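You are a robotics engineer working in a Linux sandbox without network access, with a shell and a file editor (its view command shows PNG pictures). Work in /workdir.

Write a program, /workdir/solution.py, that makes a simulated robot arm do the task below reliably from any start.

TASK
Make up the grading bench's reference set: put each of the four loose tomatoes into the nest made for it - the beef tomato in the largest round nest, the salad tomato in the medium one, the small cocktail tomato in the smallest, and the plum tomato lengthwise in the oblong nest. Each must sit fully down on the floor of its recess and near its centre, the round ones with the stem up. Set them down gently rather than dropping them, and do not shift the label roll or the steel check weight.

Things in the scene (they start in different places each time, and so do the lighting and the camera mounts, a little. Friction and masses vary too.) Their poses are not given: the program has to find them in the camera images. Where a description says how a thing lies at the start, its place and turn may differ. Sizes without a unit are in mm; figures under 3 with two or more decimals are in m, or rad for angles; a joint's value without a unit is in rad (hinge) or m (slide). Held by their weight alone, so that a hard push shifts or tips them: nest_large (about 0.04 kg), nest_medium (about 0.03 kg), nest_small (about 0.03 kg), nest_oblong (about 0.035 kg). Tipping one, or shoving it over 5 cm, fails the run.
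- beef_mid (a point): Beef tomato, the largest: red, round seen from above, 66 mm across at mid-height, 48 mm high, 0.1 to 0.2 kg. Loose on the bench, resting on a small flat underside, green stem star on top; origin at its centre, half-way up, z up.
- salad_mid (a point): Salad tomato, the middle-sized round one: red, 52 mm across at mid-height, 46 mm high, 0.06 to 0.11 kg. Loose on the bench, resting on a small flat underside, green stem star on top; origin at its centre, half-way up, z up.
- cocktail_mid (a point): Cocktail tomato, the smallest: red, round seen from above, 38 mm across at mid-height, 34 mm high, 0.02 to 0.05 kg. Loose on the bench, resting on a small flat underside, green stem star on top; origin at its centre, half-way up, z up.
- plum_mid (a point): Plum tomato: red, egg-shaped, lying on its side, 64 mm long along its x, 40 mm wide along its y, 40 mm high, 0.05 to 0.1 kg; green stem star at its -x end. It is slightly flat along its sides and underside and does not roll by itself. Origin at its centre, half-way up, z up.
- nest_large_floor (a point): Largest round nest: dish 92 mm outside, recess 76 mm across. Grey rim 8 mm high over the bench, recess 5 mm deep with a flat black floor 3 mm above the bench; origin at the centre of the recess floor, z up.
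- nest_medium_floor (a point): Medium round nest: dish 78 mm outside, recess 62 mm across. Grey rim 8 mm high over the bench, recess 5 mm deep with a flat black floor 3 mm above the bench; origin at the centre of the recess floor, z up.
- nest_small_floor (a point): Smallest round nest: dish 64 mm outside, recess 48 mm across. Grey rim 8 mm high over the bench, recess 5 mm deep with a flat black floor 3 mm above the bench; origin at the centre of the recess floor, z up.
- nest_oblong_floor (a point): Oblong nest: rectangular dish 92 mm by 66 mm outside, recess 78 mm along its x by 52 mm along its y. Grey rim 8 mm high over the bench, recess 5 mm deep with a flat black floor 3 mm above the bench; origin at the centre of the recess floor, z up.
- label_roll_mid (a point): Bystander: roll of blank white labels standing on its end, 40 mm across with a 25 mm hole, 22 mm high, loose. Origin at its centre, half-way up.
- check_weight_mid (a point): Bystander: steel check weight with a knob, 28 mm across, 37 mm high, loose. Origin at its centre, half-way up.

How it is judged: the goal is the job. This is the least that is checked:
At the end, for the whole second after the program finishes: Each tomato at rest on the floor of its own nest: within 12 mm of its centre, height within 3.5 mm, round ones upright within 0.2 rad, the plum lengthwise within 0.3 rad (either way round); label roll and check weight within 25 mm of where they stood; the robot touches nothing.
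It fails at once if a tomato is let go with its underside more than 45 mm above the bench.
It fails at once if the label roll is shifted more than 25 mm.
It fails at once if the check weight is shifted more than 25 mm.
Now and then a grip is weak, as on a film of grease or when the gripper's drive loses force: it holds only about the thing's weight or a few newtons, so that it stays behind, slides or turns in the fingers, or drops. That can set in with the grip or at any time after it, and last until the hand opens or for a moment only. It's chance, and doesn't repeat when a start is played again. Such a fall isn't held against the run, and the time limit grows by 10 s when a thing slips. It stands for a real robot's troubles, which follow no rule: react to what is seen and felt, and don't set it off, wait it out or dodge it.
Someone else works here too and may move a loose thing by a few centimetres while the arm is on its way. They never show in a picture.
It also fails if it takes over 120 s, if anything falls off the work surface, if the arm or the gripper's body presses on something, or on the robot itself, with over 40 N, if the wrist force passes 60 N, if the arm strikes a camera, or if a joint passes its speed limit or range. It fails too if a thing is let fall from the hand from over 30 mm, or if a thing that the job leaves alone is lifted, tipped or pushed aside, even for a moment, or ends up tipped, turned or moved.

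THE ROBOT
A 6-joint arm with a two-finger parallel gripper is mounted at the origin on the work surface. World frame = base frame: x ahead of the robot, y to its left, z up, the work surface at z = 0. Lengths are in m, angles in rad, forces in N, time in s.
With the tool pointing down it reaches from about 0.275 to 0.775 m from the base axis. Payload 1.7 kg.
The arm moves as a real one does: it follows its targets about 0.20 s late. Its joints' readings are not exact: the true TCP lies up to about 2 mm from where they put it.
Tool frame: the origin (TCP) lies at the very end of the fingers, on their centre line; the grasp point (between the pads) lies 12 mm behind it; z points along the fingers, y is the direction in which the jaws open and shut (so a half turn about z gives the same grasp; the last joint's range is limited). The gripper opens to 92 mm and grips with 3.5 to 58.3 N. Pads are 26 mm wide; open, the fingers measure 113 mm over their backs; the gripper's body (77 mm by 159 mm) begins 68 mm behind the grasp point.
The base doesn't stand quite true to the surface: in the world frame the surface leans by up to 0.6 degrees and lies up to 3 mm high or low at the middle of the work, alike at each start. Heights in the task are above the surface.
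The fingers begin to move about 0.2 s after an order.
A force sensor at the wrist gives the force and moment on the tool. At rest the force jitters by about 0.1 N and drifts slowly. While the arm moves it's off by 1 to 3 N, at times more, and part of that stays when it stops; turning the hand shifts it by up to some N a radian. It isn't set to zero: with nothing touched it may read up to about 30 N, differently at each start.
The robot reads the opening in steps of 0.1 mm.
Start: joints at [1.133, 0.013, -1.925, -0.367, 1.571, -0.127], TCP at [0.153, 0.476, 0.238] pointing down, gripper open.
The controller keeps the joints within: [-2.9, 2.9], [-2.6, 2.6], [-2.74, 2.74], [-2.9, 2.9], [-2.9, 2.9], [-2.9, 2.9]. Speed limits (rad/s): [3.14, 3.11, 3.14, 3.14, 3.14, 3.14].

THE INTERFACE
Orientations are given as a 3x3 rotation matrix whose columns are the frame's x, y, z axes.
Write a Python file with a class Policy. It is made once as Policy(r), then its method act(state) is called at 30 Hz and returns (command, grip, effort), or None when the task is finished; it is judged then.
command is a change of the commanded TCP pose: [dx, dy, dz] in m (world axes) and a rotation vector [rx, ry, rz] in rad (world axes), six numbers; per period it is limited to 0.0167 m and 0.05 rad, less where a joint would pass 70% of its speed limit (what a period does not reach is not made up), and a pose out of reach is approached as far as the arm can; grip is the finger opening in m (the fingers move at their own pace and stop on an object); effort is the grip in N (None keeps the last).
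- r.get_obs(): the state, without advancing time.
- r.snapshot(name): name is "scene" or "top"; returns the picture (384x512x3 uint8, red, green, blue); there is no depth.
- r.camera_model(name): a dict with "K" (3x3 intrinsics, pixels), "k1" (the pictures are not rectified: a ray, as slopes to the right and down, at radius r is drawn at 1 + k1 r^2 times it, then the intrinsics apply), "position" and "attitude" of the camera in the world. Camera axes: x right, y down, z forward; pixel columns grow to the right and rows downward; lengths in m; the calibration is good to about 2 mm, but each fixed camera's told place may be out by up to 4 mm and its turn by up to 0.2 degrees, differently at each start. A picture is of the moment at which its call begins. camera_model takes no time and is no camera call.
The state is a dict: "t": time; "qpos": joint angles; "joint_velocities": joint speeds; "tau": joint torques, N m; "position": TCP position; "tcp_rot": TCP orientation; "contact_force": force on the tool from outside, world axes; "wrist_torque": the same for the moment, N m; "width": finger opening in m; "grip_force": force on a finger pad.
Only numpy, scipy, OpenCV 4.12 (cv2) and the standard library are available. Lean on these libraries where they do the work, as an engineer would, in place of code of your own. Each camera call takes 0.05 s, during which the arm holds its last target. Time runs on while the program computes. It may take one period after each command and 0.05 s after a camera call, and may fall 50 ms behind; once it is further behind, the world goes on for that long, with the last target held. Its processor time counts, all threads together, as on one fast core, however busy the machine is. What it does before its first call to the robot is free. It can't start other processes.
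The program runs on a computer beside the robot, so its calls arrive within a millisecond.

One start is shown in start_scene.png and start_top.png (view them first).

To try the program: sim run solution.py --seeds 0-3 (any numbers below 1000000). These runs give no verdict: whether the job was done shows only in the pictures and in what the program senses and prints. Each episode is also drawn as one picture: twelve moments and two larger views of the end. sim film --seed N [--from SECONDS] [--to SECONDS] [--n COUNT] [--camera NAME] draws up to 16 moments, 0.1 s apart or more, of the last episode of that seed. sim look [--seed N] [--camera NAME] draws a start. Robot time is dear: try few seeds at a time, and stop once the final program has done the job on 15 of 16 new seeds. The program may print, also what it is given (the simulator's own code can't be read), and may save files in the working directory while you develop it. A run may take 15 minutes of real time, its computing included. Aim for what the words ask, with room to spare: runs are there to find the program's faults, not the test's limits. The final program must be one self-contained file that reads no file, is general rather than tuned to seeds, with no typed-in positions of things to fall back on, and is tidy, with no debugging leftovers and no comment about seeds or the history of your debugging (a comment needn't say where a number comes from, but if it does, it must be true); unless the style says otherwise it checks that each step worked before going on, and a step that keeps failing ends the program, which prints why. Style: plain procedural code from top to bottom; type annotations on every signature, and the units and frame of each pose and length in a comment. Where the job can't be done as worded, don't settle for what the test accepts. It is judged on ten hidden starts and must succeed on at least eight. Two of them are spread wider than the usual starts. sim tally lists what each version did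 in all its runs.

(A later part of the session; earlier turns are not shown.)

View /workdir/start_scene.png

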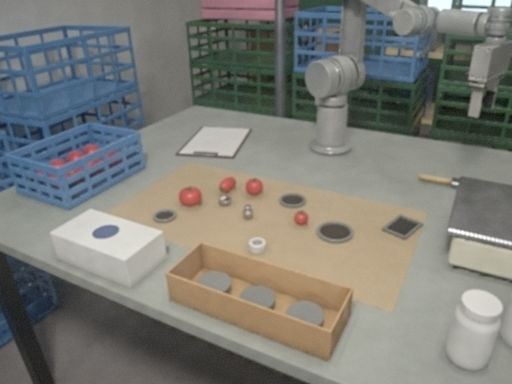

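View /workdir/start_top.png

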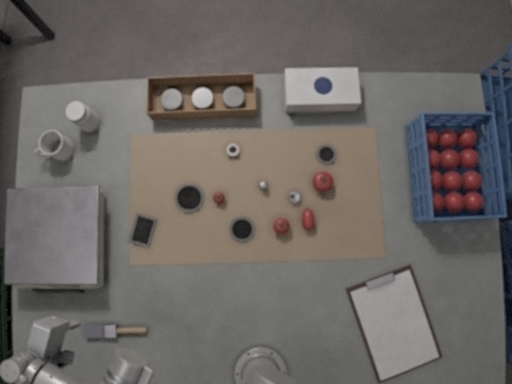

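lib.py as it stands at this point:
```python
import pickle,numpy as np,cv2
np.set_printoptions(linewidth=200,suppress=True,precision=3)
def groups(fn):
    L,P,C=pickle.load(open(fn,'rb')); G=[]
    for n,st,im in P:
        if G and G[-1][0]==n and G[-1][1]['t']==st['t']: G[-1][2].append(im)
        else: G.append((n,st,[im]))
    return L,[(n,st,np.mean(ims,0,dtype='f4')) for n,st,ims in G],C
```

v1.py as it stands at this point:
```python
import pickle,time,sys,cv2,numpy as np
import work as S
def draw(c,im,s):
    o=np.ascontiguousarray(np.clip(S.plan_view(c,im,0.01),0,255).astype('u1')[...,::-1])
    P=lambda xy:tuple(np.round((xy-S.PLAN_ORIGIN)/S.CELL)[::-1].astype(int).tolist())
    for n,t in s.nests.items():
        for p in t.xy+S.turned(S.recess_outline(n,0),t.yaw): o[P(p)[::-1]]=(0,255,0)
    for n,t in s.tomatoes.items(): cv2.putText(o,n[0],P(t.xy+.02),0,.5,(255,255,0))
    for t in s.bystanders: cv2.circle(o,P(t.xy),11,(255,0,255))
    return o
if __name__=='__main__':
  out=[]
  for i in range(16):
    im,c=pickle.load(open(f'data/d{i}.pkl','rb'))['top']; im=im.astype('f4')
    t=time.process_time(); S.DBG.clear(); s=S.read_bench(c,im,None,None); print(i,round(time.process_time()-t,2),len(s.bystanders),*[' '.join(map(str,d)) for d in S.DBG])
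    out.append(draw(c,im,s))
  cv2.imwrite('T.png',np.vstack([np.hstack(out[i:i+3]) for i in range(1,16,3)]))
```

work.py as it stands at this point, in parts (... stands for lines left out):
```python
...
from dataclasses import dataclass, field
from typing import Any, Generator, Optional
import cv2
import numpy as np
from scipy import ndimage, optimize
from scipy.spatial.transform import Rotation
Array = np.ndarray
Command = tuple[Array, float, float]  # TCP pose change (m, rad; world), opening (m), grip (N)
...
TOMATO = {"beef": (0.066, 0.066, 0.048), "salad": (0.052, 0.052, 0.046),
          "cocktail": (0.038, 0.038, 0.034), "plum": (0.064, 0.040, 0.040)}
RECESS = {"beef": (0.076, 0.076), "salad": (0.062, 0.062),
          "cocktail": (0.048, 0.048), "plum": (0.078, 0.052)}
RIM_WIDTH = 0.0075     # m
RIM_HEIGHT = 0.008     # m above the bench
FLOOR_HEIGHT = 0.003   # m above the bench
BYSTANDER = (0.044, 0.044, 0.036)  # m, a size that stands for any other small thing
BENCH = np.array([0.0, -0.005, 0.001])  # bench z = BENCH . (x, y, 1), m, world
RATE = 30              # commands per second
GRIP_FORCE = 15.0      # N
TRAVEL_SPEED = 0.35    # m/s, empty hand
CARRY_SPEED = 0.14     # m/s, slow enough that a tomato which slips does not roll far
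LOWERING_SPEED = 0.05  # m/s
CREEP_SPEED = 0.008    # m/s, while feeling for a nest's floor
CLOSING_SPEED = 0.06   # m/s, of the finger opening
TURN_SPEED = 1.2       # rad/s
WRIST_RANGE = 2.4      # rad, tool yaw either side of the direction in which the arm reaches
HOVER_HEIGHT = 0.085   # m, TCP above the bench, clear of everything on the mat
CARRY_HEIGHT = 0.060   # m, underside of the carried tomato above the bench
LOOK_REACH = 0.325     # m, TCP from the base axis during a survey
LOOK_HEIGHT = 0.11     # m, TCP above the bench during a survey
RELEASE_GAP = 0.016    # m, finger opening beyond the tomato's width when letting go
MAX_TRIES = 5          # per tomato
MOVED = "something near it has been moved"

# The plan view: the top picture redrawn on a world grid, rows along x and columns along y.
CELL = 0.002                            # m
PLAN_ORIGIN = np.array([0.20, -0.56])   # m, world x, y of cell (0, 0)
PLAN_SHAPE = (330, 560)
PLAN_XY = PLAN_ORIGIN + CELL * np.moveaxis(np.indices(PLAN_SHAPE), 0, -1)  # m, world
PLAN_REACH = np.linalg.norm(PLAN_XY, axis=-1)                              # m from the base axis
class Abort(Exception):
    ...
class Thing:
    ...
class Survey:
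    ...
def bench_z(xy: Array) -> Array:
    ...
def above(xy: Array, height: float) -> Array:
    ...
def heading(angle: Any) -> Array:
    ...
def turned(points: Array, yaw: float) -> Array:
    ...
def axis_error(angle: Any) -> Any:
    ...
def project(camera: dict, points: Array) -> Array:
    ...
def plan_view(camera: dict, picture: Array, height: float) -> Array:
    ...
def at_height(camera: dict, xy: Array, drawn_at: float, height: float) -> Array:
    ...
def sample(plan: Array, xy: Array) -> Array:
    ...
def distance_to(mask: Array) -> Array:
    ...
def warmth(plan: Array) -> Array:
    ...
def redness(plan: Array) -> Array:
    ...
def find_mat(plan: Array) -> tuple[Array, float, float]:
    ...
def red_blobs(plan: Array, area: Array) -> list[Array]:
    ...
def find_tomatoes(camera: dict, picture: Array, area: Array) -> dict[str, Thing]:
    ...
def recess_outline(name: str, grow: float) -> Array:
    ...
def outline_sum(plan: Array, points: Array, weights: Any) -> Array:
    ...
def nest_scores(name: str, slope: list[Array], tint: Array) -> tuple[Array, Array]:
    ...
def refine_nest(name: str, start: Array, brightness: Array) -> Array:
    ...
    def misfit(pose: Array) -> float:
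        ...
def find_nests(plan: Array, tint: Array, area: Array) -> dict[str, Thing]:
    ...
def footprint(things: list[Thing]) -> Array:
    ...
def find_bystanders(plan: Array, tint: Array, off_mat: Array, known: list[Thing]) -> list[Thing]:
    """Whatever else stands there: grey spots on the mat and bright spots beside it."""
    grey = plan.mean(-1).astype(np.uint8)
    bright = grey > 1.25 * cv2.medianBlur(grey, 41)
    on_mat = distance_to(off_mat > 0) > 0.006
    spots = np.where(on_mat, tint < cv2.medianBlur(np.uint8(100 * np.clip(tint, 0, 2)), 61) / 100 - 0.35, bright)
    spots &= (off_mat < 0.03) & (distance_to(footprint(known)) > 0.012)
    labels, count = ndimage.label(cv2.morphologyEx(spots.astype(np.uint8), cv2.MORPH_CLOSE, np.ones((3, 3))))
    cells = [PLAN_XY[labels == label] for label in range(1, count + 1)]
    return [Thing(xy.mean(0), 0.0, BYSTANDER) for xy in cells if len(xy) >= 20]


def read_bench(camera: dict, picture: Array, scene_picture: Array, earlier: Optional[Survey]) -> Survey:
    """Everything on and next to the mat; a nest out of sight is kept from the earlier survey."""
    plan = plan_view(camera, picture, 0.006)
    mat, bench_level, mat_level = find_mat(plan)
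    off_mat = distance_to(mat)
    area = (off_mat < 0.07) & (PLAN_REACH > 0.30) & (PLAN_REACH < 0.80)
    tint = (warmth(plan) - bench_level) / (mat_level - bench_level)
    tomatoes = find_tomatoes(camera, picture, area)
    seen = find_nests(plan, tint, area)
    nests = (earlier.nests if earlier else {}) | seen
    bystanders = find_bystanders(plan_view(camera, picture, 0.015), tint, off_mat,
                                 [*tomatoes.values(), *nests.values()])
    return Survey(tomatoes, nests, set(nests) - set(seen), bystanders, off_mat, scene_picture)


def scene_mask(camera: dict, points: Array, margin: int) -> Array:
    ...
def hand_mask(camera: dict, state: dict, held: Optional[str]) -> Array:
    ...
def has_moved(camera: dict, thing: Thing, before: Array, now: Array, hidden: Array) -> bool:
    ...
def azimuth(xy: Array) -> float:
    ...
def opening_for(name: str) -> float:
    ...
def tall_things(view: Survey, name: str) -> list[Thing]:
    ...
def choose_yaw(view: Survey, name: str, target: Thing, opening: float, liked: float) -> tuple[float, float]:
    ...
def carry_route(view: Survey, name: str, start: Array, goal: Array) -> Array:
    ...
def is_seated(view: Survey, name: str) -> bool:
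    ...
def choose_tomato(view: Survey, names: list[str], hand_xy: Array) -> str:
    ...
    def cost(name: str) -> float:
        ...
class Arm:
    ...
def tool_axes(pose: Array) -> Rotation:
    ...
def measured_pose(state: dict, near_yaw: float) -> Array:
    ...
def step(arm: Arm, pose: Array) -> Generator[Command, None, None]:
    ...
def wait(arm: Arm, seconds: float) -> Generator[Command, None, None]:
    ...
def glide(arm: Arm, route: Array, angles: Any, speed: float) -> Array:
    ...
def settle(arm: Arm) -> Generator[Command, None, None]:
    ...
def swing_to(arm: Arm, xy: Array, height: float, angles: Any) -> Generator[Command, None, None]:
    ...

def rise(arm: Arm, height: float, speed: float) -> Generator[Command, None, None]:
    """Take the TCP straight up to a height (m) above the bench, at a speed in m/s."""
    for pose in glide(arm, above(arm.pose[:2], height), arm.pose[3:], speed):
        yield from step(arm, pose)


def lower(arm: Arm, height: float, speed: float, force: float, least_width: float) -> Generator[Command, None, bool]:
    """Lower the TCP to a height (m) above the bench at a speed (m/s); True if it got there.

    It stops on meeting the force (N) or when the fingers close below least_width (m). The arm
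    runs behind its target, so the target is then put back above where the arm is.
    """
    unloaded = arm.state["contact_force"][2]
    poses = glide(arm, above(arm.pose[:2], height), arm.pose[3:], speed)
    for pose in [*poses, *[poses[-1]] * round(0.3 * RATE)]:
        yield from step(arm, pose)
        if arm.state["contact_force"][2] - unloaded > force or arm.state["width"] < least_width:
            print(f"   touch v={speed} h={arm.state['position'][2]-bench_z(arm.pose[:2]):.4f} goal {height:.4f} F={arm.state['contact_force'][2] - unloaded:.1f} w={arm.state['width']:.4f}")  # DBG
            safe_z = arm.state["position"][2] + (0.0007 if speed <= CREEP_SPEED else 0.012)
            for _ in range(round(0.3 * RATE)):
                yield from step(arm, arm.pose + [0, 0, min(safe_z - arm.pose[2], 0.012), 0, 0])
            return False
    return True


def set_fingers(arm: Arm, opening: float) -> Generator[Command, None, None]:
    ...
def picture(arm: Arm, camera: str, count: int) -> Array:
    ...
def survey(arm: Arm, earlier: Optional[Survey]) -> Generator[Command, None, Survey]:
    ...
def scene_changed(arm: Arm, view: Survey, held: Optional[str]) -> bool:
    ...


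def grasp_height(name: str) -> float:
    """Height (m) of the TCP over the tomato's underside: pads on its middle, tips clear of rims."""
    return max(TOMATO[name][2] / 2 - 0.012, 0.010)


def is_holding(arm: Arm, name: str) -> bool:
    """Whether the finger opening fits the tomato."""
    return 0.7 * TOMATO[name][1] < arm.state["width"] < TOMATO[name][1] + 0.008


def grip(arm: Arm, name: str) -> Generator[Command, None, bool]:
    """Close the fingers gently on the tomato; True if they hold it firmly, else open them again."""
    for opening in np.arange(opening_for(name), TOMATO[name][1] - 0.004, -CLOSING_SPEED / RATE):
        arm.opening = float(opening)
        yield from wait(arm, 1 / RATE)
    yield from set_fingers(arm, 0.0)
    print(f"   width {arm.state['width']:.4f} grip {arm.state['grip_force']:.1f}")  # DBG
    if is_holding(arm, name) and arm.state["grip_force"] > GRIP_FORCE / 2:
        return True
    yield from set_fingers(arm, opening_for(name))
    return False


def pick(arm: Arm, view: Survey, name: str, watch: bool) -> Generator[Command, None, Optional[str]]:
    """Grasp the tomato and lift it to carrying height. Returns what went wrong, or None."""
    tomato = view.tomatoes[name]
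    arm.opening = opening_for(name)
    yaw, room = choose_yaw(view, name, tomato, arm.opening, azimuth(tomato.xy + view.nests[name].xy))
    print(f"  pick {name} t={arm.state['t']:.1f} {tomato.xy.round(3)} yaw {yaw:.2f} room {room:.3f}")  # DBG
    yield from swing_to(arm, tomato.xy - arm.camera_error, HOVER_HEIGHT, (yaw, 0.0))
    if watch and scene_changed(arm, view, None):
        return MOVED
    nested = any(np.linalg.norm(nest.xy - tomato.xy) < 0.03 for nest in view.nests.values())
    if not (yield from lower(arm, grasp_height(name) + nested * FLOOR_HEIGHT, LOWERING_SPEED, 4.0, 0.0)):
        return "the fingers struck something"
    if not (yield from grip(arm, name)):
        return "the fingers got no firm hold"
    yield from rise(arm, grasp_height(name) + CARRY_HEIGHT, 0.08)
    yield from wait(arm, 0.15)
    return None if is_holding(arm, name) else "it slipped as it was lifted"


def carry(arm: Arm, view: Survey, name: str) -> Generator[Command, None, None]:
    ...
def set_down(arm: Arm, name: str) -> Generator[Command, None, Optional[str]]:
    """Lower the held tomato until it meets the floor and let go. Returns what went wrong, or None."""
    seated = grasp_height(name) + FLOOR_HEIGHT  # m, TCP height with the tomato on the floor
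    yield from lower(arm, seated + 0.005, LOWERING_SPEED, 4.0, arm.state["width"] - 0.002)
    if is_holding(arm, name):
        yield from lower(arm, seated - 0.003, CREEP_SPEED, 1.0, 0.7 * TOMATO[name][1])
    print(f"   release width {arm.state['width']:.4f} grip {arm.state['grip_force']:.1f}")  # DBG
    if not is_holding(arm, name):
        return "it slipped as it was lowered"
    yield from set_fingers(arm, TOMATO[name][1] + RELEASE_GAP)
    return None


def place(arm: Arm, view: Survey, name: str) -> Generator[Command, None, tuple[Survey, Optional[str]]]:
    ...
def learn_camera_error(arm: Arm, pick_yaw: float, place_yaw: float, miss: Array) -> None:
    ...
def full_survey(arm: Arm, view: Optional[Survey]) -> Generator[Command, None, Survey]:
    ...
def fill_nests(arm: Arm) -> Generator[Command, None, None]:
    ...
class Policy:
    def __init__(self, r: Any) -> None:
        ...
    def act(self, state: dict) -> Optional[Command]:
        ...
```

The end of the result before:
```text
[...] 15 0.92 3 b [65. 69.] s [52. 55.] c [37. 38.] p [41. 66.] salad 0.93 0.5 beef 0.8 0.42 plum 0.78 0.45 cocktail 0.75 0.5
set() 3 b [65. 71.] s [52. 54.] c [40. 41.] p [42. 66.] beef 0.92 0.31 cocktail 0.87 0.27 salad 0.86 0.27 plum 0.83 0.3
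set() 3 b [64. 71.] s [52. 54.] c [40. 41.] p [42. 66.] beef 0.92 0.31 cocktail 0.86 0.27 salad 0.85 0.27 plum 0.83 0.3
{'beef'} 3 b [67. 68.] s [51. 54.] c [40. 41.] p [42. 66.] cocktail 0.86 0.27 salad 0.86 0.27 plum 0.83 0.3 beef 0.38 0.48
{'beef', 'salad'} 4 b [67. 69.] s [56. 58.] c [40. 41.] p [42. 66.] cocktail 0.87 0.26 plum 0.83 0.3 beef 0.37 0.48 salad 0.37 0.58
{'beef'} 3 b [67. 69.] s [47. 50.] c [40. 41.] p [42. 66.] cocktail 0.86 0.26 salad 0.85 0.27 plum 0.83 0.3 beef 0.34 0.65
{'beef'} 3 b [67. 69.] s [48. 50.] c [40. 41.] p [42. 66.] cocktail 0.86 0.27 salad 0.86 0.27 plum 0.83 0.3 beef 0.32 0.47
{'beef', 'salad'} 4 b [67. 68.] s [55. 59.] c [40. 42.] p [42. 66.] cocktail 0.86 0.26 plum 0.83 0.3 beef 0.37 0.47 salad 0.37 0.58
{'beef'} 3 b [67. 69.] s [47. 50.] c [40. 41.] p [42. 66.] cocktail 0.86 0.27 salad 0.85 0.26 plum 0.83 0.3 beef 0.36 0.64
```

```bash
cd /workdir; python3 - <<'E'
s=open('work.py').read()
a='''    seen = find_nests(plan, tint, area)
    nests = (earlier.nests if earlier else {}) | seen
'''
assert a in s
s=s.replace(a,'''    known = earlier.nests if earlier else {}
    seen = find_nests(plan, tint, area & ~footprint(list(tomatoes.values())))
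    seen = {name: nest for name, nest in seen.items()
            if name not in known or np.linalg.norm(nest.xy - known[name].xy) < 0.10}
    nests = known | seen
''')
open('work.py','w').write(s)
from lib import *
import work as S
L,G,C=groups('/workdir/logs/l3.pkl'); v=None
for g in G:
    if g[0]=='top': v=S.read_bench(C['top'],g[2],None,v); print([b.xy for b in v.bystanders])
E
cat work.py tail.py > dev.py; sim run dev.py --seeds 0-3
```

```text
[array([0.506, 0.163]), array([ 0.56 , -0.169]), array([0.581, 0.018])]
[array([0.506, 0.163]), array([ 0.56 , -0.169]), array([0.581, 0.018])]
[array([0.506, 0.163]), array([ 0.56 , -0.169]), array([0.581, 0.018])]
[array([ 0.335, -0.054]), array([0.506, 0.163]), array([ 0.56 , -0.169]), array([0.581, 0.018])]
[array([0.506, 0.163]), array([ 0.56 , -0.169]), array([0.581, 0.018])]
[array([0.506, 0.163]), array([ 0.56 , -0.169]), array([0.581, 0.018])]
[array([ 0.335, -0.054]), array([0.506, 0.163]), array([ 0.56 , -0.169]), array([0.581, 0.018])]
[array([0.506, 0.163]), array([ 0.56 , -0.169]), array([0.581, 0.018])]
seed 0: ran (62.07 s, 3.13 s of it while the program computed)
  peaks (forces smoothed over 0.04 s; joint_speed as a share of its limit): {'wrist_N': 4.06, 'joint_speed': 0.44}
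  printed:
    logs/l9.pkl
      pick plum t=0.0 [0.392 0.298] yaw -0.35 room 0.092
       width 0.0399 grip 15.0
      place plum t=7.0 [0.531 0.167] yaw -0.11 room 0.051
       mv 0.044 0.72 0.72 0.0
       touch v=0.008 h=0.0137 goal 0.0100 F=1.2 w=0.0399
       release width 0.0399 grip 13.4
      => miss [1.8 4. ] yaw 0.01 cam [0.4 3.4] 4 b [66. 68.] s [52. 54.] c [39. 40.] p [43. 68.] beef 0.87 0.32 cocktail 0.86 0.32 salad 0.86 0.33 plum 0.45 0.53
      pick beef t=14.5 [0.67  0.209] yaw 0.22 room 0.065
       width 0.0655 grip 15.0
      place beef t=21.4 [0.492 0.048] yaw 0.22 room 0.055
       touch v=0.008 h=0.0157 goal 0.0120 F=3.1 w=0.0655
       release width 0.0655 grip 15.0
      => miss [-0.4 -0.4] yaw -1.47 cam [0.6 3.3] 4 b [68. 70.] s [52. 54.] c [39. 40.] p [44. 68.] salad 0.86 0.33 cocktail 0.86 0.32 plum 0.45 0.53 beef 0.35 0.56
      pick cocktail t=30.2 [ 0.569 -0.188] yaw 0.36 room 0.038
       width 0.0368 grip 15.0
      place cocktail t=37.0 [ 0.596 -0.   ] yaw 0.76 room 0.038
       mv 0.044 0.75 0.75 0.0
       touch v=0.008 h=0.0168 goal 0.0100 F=3.8 w=0.0367
       release width 0.0367 grip 15.0
      => miss [ 1.4 -2.1] yaw -0.98 cam [2.6 3.1] 3 b [68. 70.] s [52. 54.] c [42. 44.] p [44. 68.] salad 0.86 0.33 cocktail 0.49 0.53 plum 0.45 0.53 beef 0.35 0.56
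      pick salad t=45.1 [ 0.569 -0.312] yaw -0.36 room 0.136
       width 0.0511 grip 15.0
      place salad t=52.1 [ 0.527 -0.094] yaw -0.36 room 0.049
       mv 0.044 0.69 0.69 0.0
       touch v=0.008 h=0.0144 goal 0.0110 F=4.5 w=0.0511
       release width 0.0511 grip 15.0
      => miss [0.  1.1] yaw -1.27 cam [3.  3.4] 4 b [68. 70.] s [55. 57.] c [42. 43.] p [44. 68.] cocktail 0.48 0.53 plum 0.44 0.53 salad 0.36 0.55 beef 0.35 0.49
    59.8 s: all four tomatoes are in their nests
seed 1: ran (106.2 s, 5.87 s of it while the program computed)
  peaks (forces smoothed over 0.04 s; joint_speed as a share of its limit): {'wrist_N': 24.82, 'joint_speed': 0.43}
  printed:
    logs/l7.pkl
      pick plum t=0.0 [0.523 0.385] yaw 1.01 room 0.020
       width 0.0399 grip 15.0
      place plum t=6.9 [ 0.587 -0.37 ] yaw -0.37 room 0.145
       touch v=0.008 h=0.0145 goal 0.0100 F=2.9 w=0.0399
       release width 0.0399 grip 15.0
      => miss [-7.5  9.3] yaw -0.11 cam [-1.8  6.9] 4 b [65. 67.] s [53. 54.] c [38. 40.] p [45. 68.] beef 0.92 0.34 cocktail 0.91 0.27 salad 0.9 0.26 plum 0.45 0.5
      pick beef t=19.7 [ 0.493 -0.177] yaw -0.21 room 0.035
       width 0.0651 grip 14.9
    26.1 s, beef tomato: it slipped as it was lifted
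      => miss [  53.2 -155.9] yaw -1.46 cam [-1.8  6.9] 4 b [65. 67.] s [53. 54.] c [39. 40.] p [45. 68.] beef 0.92 0.34 cocktail 0.91 0.27 salad 0.91 0.27 plum 0.44 0.5
      pick beef t=27.8 [ 0.493 -0.177] yaw -0.21 room 0.035
       width 0.0650 grip 15.0
      place beef t=34.1 [ 0.44  -0.022] yaw -0.21 room 0.057
       touch v=0.008 h=0.0154 goal 0.0120 F=5.2 w=0.0650
       release width 0.0650 grip 15.0
      => miss [-0.5  1.2] yaw -0.68 cam [-1.5  7.2] 5 b [69. 70.] s [53. 54.] c [39. 40.] p [46. 69.] cocktail 0.91 0.26 salad 0.89 0.18 plum 0.45 0.51 beef 0.35 0.42
      pick salad t=41.1 [0.616 0.155] yaw 0.01 room 0.042
       width 0.0512 grip 4.7
    47.4 s, salad tomato: the fingers got no firm hold
      => miss [218.9 305.9] yaw -0.00 cam [-1.5  7.2] 5 b [69. 69.] s [53. 54.] c [39. 40.] p [45. 68.] cocktail 0.91 0.26 salad 0.89 0.21 plum 0.45 0.5 beef 0.36 0.42
      pick salad t=49.8 [0.616 0.156] yaw 0.01 room 0.041
       width 0.0511 grip 15.0
      place salad t=56.6 [ 0.397 -0.149] yaw 0.01 room 0.053
       touch v=0.008 h=0.0148 goal 0.0110 F=4.8 w=0.0511
       release width 0.0511 grip 15.0
      => miss [0.6 1.1] yaw -0.94 cam [-1.5  7.5] 4 b [69. 70.] s [55. 56.] c [39. 40.] p [45. 69.] cocktail 0.91 0.27 plum 0.45 0.5 beef 0.36 0.41 salad 0.33 0.5
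      pick plum t=65.8 [ 0.58 -0.36] yaw -0.49 room 0.151
       width 0.0421 grip 14.1
      place plum t=74.6 [ 0.587 -0.37 ] yaw -0.38 room 0.164
       touch v=0.008 h=0.0135 goal 0.0100 F=2.2 w=0.0421
       release width 0.0421 grip 14.1
      => miss [-0.7  0.5] yaw 0.03 cam [-1.5  7.5] 4 b [69. 70.] s [55. 57.] c [39. 40.] p [45. 70.] cocktail 0.91 0.27 plum 0.45 0.49 salad 0.4 0.53 beef 0.38 0.54
      pick cocktail t=85.1 [0.608 0.375] yaw 1.31 room 0.166
       width 0.0369 grip 15.0
      place cocktail t=93.1 [ 0.658 -0.2  ] yaw 1.31 room 0.040
       touch v=0.008 h=0.0142 goal 0.0100 F=1.9 w=0.0369
       release width 0.0369 grip 15.0
      => miss [-1.5  2. ] yaw -1.28 cam [-2.6  7.6] 5 b [69. 70.] s [54. 56.] c [42. 42.] p [44. 70.] plum 0.44 0.51 cocktail 0.39 0.43 beef 0.38 0.42 salad 0.34 0.5
    103.9 s: all four tomatoes are in their nests
seed 2: ran (65.07 s, 4.2 s of it while the program computed)
  peaks (forces smoothed over 0.04 s; joint_speed as a share of its limit): {'wrist_N': 5.16, 'joint_speed': 0.42}; upsets: ['beef was moved 19 mm at 2.1 s']
  printed:
    logs/l8.pkl
      pick beef t=0.0 [0.421 0.386] yaw 1.54 room 0.193
       mv 0.066 0.57 0.88 4.5
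    2.8 s, beef tomato: something near it has been moved
      => miss [-68.5  93.3] yaw 1.49 cam [0. 0.] 3 b [64. 71.] s [52. 54.] c [40. 41.] p [42. 66.] beef 0.92 0.31 cocktail 0.86 0.27 salad 0.85 0.27 plum 0.83 0.3
      pick beef t=4.9 [0.438 0.377] yaw 1.40 room 0.173
       width 0.0654 grip 15.0
      place beef t=11.6 [0.506 0.284] yaw 1.40 room 0.080
       mv 0.044 0.70 0.71 1.0
       touch v=0.008 h=0.0157 goal 0.0120 F=4.0 w=0.0654
       release width 0.0654 grip 15.0
      => miss [ 5.  -2.1] yaw -0.95 cam [ 4.2 -0.7] 3 b [67. 69.] s [52. 54.] c [40. 41.] p [42. 66.] cocktail 0.86 0.27 salad 0.86 0.27 plum 0.83 0.3 beef 0.37 0.48
      pick salad t=18.6 [0.588 0.163] yaw 0.02 room 0.052
       width 0.0511 grip 15.0
      place salad t=25.4 [ 0.439 -0.147] yaw 0.02 room 0.051
       touch v=0.008 h=0.0148 goal 0.0110 F=5.4 w=0.0511
       release width 0.0511 grip 15.0
      => miss [-0.3  2.5] yaw 1.13 cam [4.5 1.3] 4 b [67. 70.] s [56. 57.] c [40. 41.] p [42. 66.] cocktail 0.86 0.26 plum 0.83 0.3 beef 0.39 0.48 salad 0.37 0.58
      pick plum t=34.1 [ 0.535 -0.075] yaw 0.06 room 0.029
       width 0.0404 grip 14.7
      place plum t=40.4 [ 0.64  -0.217] yaw 0.39 room 0.035
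       touch v=0.008 h=0.0136 goal 0.0100 F=2.8 w=0.0404
       release width 0.0404 grip 14.7
      => miss [ 0.4 -1.7] yaw -0.02 cam [4.7 0.6] 4 b [68. 70.] s [56. 57.] c [40. 41.] p [49. 70.] cocktail 0.86 0.26 plum 0.54 0.55 beef 0.38 0.48 salad 0.37 0.57
      pick cocktail t=48.4 [ 0.513 -0.232] yaw 0.44 room 0.035
       width 0.0368 grip 15.0
      place cocktail t=55.0 [0.472 0.02 ] yaw 0.44 room 0.063
       touch v=0.008 h=0.0133 goal 0.0100 F=4.0 w=0.0368
       release width 0.0368 grip 15.0
      => miss [0.1 1. ] yaw -1.41 cam [4.6 0.8] 4 b [68. 70.] s [56. 57.] c [43. 44.] p [48. 70.] plum 0.52 0.55 cocktail 0.42 0.5 beef 0.37 0.51 salad 0.35 0.52
    62.8 s: all four tomatoes are in their nests
seed 3: ran (68.99 s, 3.59 s of it while the program computed)
  peaks (forces smoothed over 0.04 s; joint_speed as a share of its limit): {'wrist_N': 5.03, 'joint_speed': 0.4}; upsets: ['beef was moved 25 mm at 7.5 s']
  printed:
    logs/l6.pkl
      pick cocktail t=0.0 [0.429 0.354] yaw 1.15 room 0.156
       width 0.0369 grip 15.0
      place cocktail t=6.9 [ 0.664 -0.246] yaw 1.15 room 0.088
       touch v=0.008 h=0.0143 goal 0.0100 F=1.9 w=0.0369
       release width 0.0369 grip 15.0
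      => miss [ 2.7 -0.4] yaw -1.31 cam [ 1.9 -0.9] 3 b [65. 66.] s [51. 55.] c [42. 43.] p [41. 64.] salad 0.89 0.26 plum 0.89 0.33 beef 0.88 0.28 cocktail 0.36 0.48
      pick plum t=19.3 [ 0.445 -0.047] yaw 0.38 room 0.070
       width 0.0399 grip 15.0
      place plum t=25.9 [0.542 0.32 ] yaw -0.40 room 0.092
       touch v=0.008 h=0.0131 goal 0.0100 F=2.5 w=0.0399
       release width 0.0399 grip 15.0
      => miss [0.8 1.8] yaw -0.05 cam [2.6 0.1] 3 b [65. 66.] s [51. 55.] c [42. 43.] p [44. 68.] salad 0.89 0.26 beef 0.88 0.28 plum 0.39 0.46 cocktail 0.36 0.47
      pick beef t=35.3 [0.52  0.066] yaw 0.40 room 0.035
       width 0.0651 grip 15.0
      place beef t=41.9 [ 0.515 -0.197] yaw 0.40 room 0.060
       touch v=0.008 h=0.0158 goal 0.0120 F=3.3 w=0.0651
       release width 0.0651 grip 15.0
      => miss [ 0.8 -1.4] yaw 1.47 cam [ 2.9 -0.4] 3 b [68. 72.] s [51. 54.] c [42. 43.] p [44. 68.] salad 0.89 0.26 plum 0.38 0.47 beef 0.35 0.53 cocktail 0.34 0.57
      pick salad t=49.9 [0.646 0.171] yaw -0.10 room 0.064
       width 0.0513 grip 15.0
      place salad t=57.0 [ 0.372 -0.269] yaw -0.10 room 0.097
       touch v=0.008 h=0.0149 goal 0.0110 F=3.7 w=0.0513
       release width 0.0513 grip 15.0
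      => miss [ 0.8 -1.2] yaw 1.31 cam [ 2.7 -0.7] 4 b [68. 72.] s [54. 57.] c [42. 43.] p [43. 68.] plum 0.38 0.47 beef 0.35 0.52 salad 0.32 0.51 cocktail 0.32 0.47
    66.7 s: all four tomatoes are in their nests
seed 0 drawn, picture: /workdir/pics/film_27_0.png
seed 1 drawn, picture: /workdir/pics/film_27_1.png
seed 2 drawn, picture: /workdir/pics/film_27_2.png
seed 3 drawn, picture: /workdir/pics/film_27_3.png
4 run
```

View /workdir/pics/film_27_1.png

```bash
cd /workdir; python3 - <<'E'
from lib import *
import work as S
from v1 import draw
L,G,C=groups('logs/l7.pkl'); v=None; out=[]
for g in G:
    if g[0]=='top': v=S.read_bench(C['top'],g[2],None,v); out.append(draw(C['top'],g[2],v))
cv2.imwrite('T.png',np.vstack([np.hstack(out[i:i+3]) for i in range(0,9,3)]))
for st,p,o in L:
    if st['contact_force'][2]-L[0][0]['contact_force'][2]>6 or 24.7<st['t']<25.9: print(round(st['t'],2),st['position'],p[2].round(4),st['contact_force'].round(1),round(st['width'],4),round(st['grip_force'],1),round(o,3))
E
```

View /workdir/T.png

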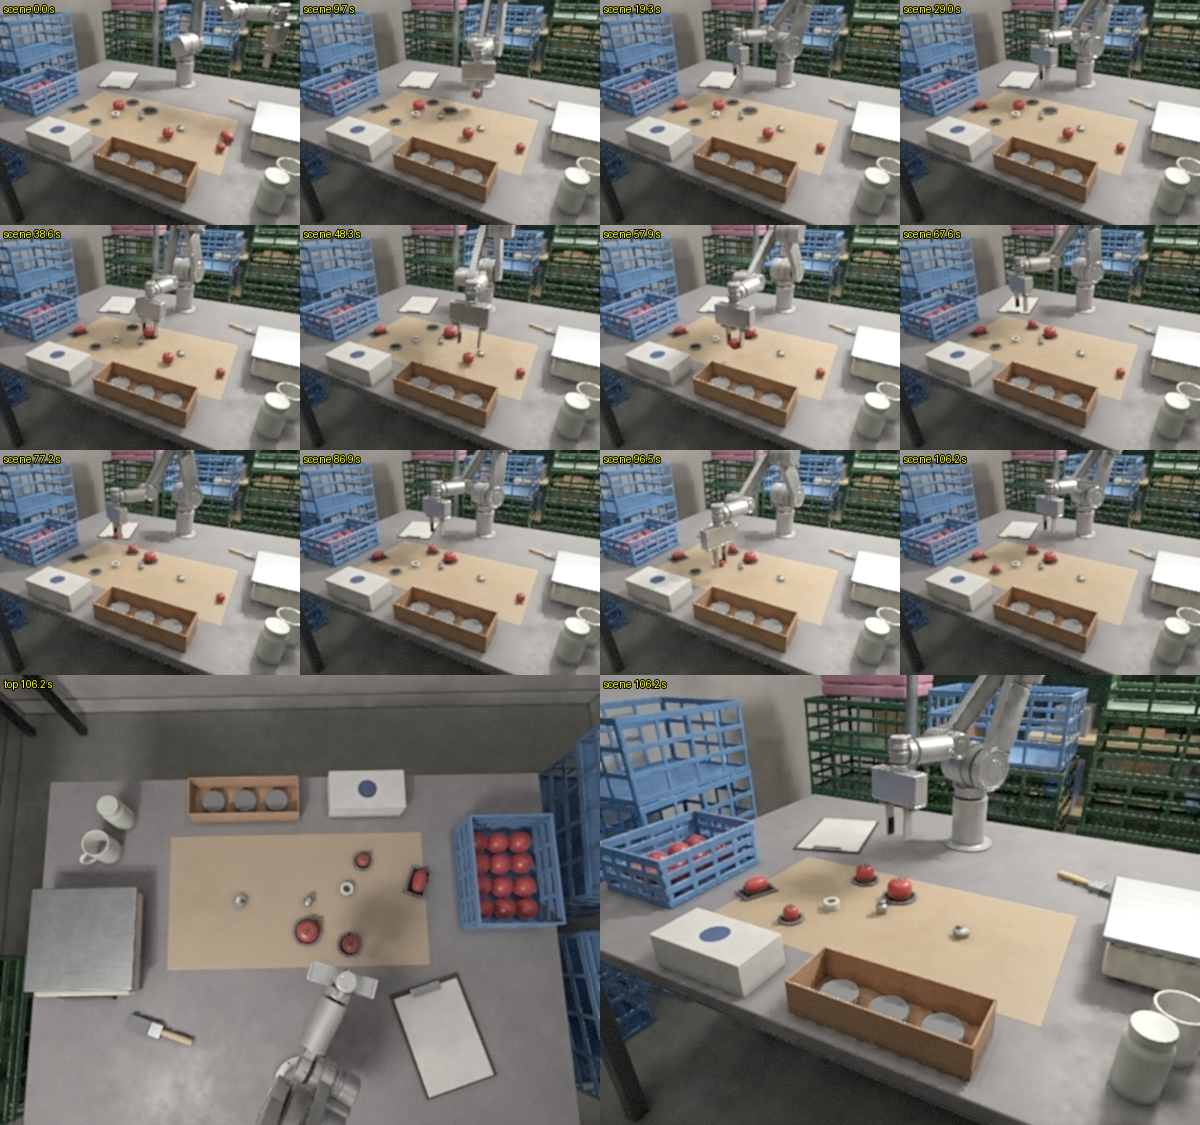

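```text
24.72 [ 0.495 -0.184  0.014] 0.0139 [-3.4 -4.1 -2.1] 0.0699 0.0 0.0
24.75 [ 0.495 -0.184  0.014] 0.0139 [-3.3 -4.2 -2.1] 0.068 0.0 0.0
24.78 [ 0.495 -0.184  0.014] 0.0139 [-3.6 -5.3 -2.2] 0.0659 0.4 0.0
24.82 [ 0.495 -0.184  0.014] 0.0139 [-3.4 -4.  -2. ] 0.0651 15.0 0.0
24.85 [ 0.495 -0.184  0.014] 0.0139 [-3.2 -4.2 -1.9] 0.0651 15.0 0.0
24.88 [ 0.495 -0.184  0.014] 0.0139 [-3.4 -4.2 -1.9] 0.0651 15.0 0.0
24.92 [ 0.495 -0.184  0.014] 0.0139 [-3.4 -4.1 -1.9] 0.0651 15.0 0.0
24.95 [ 0.495 -0.184  0.014] 0.0139 [-3.4 -4.2 -1.9] 0.0651 15.0 0.0
24.98 [ 0.495 -0.184  0.014] 0.0144 [-3.4 -4.3 -2.2] 0.0651 14.9 0.0
25.02 [ 0.495 -0.184  0.014] 0.0152 [-3.4 -4.3 -2.1] 0.065 13.9 0.0
25.05 [ 0.495 -0.184  0.014] 0.0165 [-3.4 -4.3 -2.2] 0.065 13.7 0.0
25.08 [ 0.495 -0.184  0.014] 0.0183 [-3.3 -4.2 -2.1] 0.065 13.7 0.0
25.12 [ 0.495 -0.184  0.014] 0.0204 [-3.4 -4.3 -2.1] 0.065 13.6 0.0
25.15 [ 0.495 -0.184  0.014] 0.0231 [-3.5 -4.3 -2.1] 0.065 13.6 0.0
25.18 [ 0.494 -0.184  0.014] 0.0257 [-3.1 -4.4 -2.8] 0.065 13.6 0.0
25.22 [ 0.494 -0.184  0.015] 0.0283 [-3.2 -4.2 -3.6] 0.065 13.6 0.0
25.25 [ 0.494 -0.183  0.015] 0.0309 [-3.4 -4.2 -3.9] 0.065 13.6 0.0
25.28 [ 0.494 -0.183  0.017] 0.0335 [-3.2 -4.3 -3.9] 0.065 13.6 0.0
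25.32 [ 0.494 -0.183  0.019] 0.0361 [-3.2 -4.3 -3.6] 0.065 13.6 0.0
25.35 [ 0.494 -0.184  0.021] 0.0387 [-3.5 -4.3 -3.9] 0.065 13.6 0.0
25.38 [ 0.495 -0.184  0.024] 0.0413 [-3.7 -4.  -3.7] 0.065 13.6 0.0
25.42 [ 0.495 -0.184  0.027] 0.0439 [-3.5 -4.1 -3. ] 0.0647 13.6 0.0
25.45 [ 0.495 -0.184  0.031] 0.0465 [-2.7 -3.3  2.5] 0.0633 13.7 0.0
25.48 [ 0.496 -0.184  0.034] 0.0491 [-3.1 -3.8  2.1] 0.0619 13.7 0.0
25.52 [ 0.496 -0.184  0.037] 0.0517 [-5.3 -3.5 13.1] 0.0589 15.7 0.0
25.55 [ 0.497 -0.185  0.041] 0.0544 [-3.3 -2.  12.9] 0.0529 14.2 0.0
25.58 [ 0.498 -0.185  0.044] 0.057 [-4.7 -1.6 17.4] 0.0456 13.2 0.0
25.62 [ 0.499 -0.185  0.049] 0.0596 [ 1.1 -4.1  5.4] 0.0283 0.0 0.0
25.65 [ 0.499 -0.185  0.051] 0.0622 [-2.6 -4.4 -0.1] 0.0142 0.0 0.0
25.68 [ 0.497 -0.184  0.052] 0.0648 [-2.9 -4.4 -2.2] 0.007 0.0 0.0
25.72 [ 0.496 -0.184  0.053] 0.0674 [-3.2 -4.7 -2.7] 0.0035 0.0 0.0
25.75 [ 0.496 -0.184  0.055] 0.0696 [-3.2 -4.3 -2.8] 0.0017 0.0 0.0
25.78 [ 0.496 -0.184  0.057] 0.0713 [-3.5 -4.4 -2.6] 0.0009 0.0 0.0
25.82 [ 0.495 -0.183  0.059] 0.0726 [-3.6 -4.1 -2.3] 0.0005 0.0 0.0
25.85 [ 0.495 -0.183  0.061] 0.0735 [-2.9 -4.2 -2.1] 0.0005 0.0 0.0
25.88 [ 0.495 -0.183  0.063] 0.0739 [-3.1 -4.1 -2.4] 0.0005 0.0 0.0
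```

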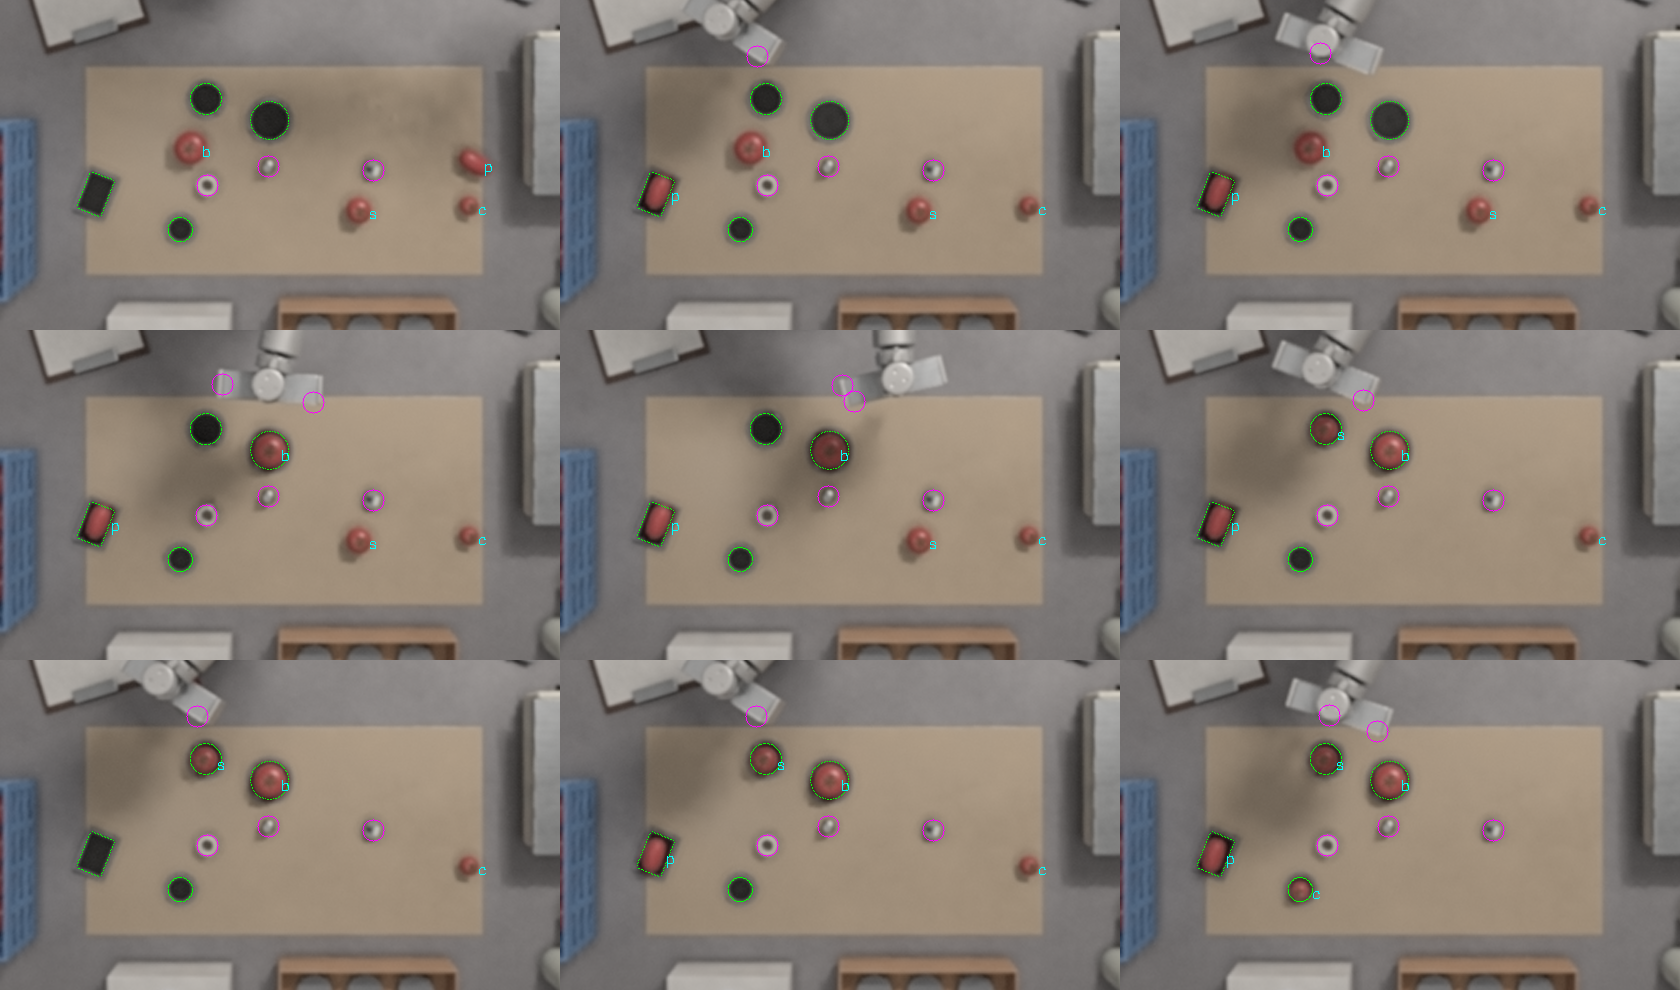

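```bash
cd /workdir; python3 - <<'E'
s=open('work.py').read()
def rep(a,b):
    global s
    assert s.count(a)==1,(s.count(a),a); s=s.replace(a,b)
def between(a,b,new):
    global s
    i=s.index(a); j=s.index(b,i); s=s[:i]+new+s[j:]
between('def is_holding','def grip(','')
rep('''    if is_holding(arm, name) and arm.state["grip_force"] > GRIP_FORCE / 2:
        return True
''','''    width = arm.state["width"]
    if 0.7 * TOMATO[name][1] < width < TOMATO[name][0] + 0.006 and arm.state["grip_force"] > GRIP_FORCE / 2:
        arm.opening = width - SQUEEZE
        return True
''')
s=s.replace("is_holding(arm, name)","is_holding(arm)")
rep('def lower(arm: Arm, height: float, speed: float, force: float, least_width: float)','''def is_holding(arm: Arm) -> bool:
    """Whether something keeps the fingers from closing to their ordered opening."""
    return arm.state["width"] > arm.opening + SQUEEZE / 4


def lower(arm: Arm, height: float, speed: float, force: float)''')
rep("It stops on meeting the force (N) or when the fingers close below least_width (m). The arm","It stops on meeting the force (N) or on losing what it holds. The arm")
rep('''    unloaded = arm.state["contact_force"][2]
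''','''    unloaded, holding = arm.state["contact_force"][2], is_holding(arm)
''')
rep('arm.state["width"] < least_width','(holding and not is_holding(arm))')
rep("LOWERING_SPEED, 4.0, 0.0)","LOWERING_SPEED, 4.0)");rep('4.0, arm.state["width"] - 0.002)',"4.0)");rep("1.0, 0.7 * TOMATO[name][1])","1.0)")
rep("RELEASE_GAP = 0.016 ","SQUEEZE = 0.004        # m, opening ordered below the held width; more would shoot a slipping tomato out\nRELEASE_GAP = 0.016 ")
rep("spots &= (off_mat < 0.03) &","spots &= (off_mat < 0.03) & (PLAN_REACH > LOOK_REACH + 0.05) &")
open('work.py','w').write(s)
E
cat > exp2.py <<'E'

def fill_nests(arm):
    view = yield from full_survey(arm, None)
    for name in ("beef","salad","cocktail"):
      for T in (0.4,0.75):
        xy=view.tomatoes[name].xy-[0.002,0.003]; yaw=azimuth(xy)-np.pi/2*np.sign(xy[1])
        if name=='cocktail': yaw+=0.5
        arm.opening=opening_for(name); h=TOMATO[name][2]/2+0.002
        def tcp(t): return xy+0.006*tool_axes(np.array([0,0,0,yaw,t])).as_matrix()[:2,2]
        yield from swing_to(arm,tcp(-T),0.1,(yaw,-T))
        yield from lower(arm,h-0.006*np.cos(T),0.05,4)
        ok=yield from grip(arm,name)
        yield from rise(arm,0.06,0.08)
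        yield from swing_to(arm,tcp(T),0.06,(yaw,T))
        print(name,T,ok,arm.state['width'],arm.state['grip_force'],arm.state['qpos'].round(2),arm.state['t'])
        yield from lower(arm,TOMATO[name][1]/2+0.004,0.05,4); yield from lower(arm,h-0.008,0.008,1)
        yield from set_fingers(arm,0.092); yield from wait(arm,0.5)
        yield from rise(arm,0.1,0.15)
        view = yield from full_survey(arm, view); print(view.tomatoes[name].xy-xy,DBG[-8:-4])
E
cat work.py exp2.py tail.py > dev2.py; sim run dev2.py --seeds 0
```

```text
seed 0: ran (97.49 s, 4.72 s of it while the program computed)
  peaks (forces smoothed over 0.04 s; joint_speed as a share of its limit): {'wrist_N': 3.82, 'joint_speed': 0.53}
  printed:
    logs/l10.pkl
       width 0.0655 grip 15.0
    beef 0.4 True 0.06552 14.99944070026686 [ 0.09  0.88 -1.29 -0.51  1.96  1.34] 8.7833
       touch v=0.008 h=0.0270 goal 0.0180 F=1.7 w=0.0655
    [-0.00624176  0.03622078] [('b', array([65., 69.])), ('s', array([52., 54.])), ('c', array([39., 40.])), ('p', array([41., 64.]))]
       width 0.0655 grip 15.0
    beef 0.75 True 0.06552 14.99109513575604 [ 0.05  0.95 -1.18 -0.3   2.28  1.18] 24.725
       touch v=0.008 h=0.0283 goal 0.0180 F=2.3 w=0.0655
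    [0.01275136 0.0083592 ] [('b', array([50., 67.])), ('s', array([51., 54.])), ('c', array([39., 40.])), ('p', array([41., 64.]))]
       width 0.0513 grip 15.0
    salad 0.4 True 0.05134999999999999 15.000974246722762 [-0.48  0.77 -1.54 -0.73  1.17 -1.54] 39.975
       touch v=0.008 h=0.0298 goal 0.0170 F=2.6 w=0.0504
    [-0.00391036 -0.01054542] [('b', array([50., 67.])), ('s', array([51., 55.])), ('c', array([39., 40.])), ('p', array([41., 64.]))]
       width 0.0511 grip 15.0
    salad 0.75 True 0.051089999999999997 14.999249612301355 [-0.4   0.85 -1.47 -0.64  0.83 -1.4 ] 54.8167
       touch v=0.008 h=0.0217 goal 0.0170 F=2.0 w=0.0511
    [0.00390391 0.00045216] [('b', array([50., 67.])), ('s', array([48., 54.])), ('c', array([38., 40.])), ('p', array([41., 64.]))]
       width 0.0367 grip 14.9
    cocktail 0.4 True 0.036399999999999995 14.92747193962714 [-0.31  0.7  -1.9  -1.23  1.22 -2.09] 70.9667
       touch v=0.008 h=0.0182 goal 0.0110 F=1.5 w=0.0364
    [ 0.00555044 -0.01087192] [('b', array([50., 67.])), ('s', array([48., 54.])), ('c', array([38., 41.])), ('p', array([41., 65.]))]
       width 0.0367 grip 15.0
    cocktail 0.75 True 0.03666 14.984657426430203 [-0.22  0.9  -1.88 -1.53  0.89 -2.07] 87.5917
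       touch v=0.008 h=0.0159 goal 0.0110 F=1.5 w=0.0367
    [0.00371694 0.00392052] [('b', array([50., 67.])), ('s', array([48., 54.])), ('c', array([36., 38.])), ('p', array([41., 64.]))]
seed 0 drawn, picture: /workdir/pics/film_28_0.png
1 run
```

```bash
cd /workdir; cat > v3.py <<'E'
from lib import *
import work as S,sys
L,G,C=groups(sys.argv[1]); v=None; rows=[]
T=[g for g in G if g[0]=='top']
for g in T:
    sc=[h for h in G if h[0]=='scene' and h[1]['t']==g[1]['t']][0][2]
    v=S.read_bench(C['top'],g[2],None,v); row=[]
    for n in('beef','salad','cocktail'):
        P=S.above(v.tomatoes[n].xy,S.TOMATO[n][2]/2)
        for cam,im,w in(('top',g[2],32),('scene',sc,44)):
            u=S.project(C[cam],P); q=cv2.resize(cv2.getRectSubPix(im,(w,w),tuple(map(float,u))),(200,200),interpolation=cv2.INTER_CUBIC)
            row.append(np.clip(q[...,::-1]*1.3,0,255))
            if cam=='top': row.append(np.repeat(np.clip(q[...,:1]*2-80,0,255),3,2))
    rows.append(np.hstack(row))
cv2.imwrite('T.png',np.vstack(rows).astype('u1'))
E
python3 v3.py logs/l10.pkl
```

View /workdir/T.png

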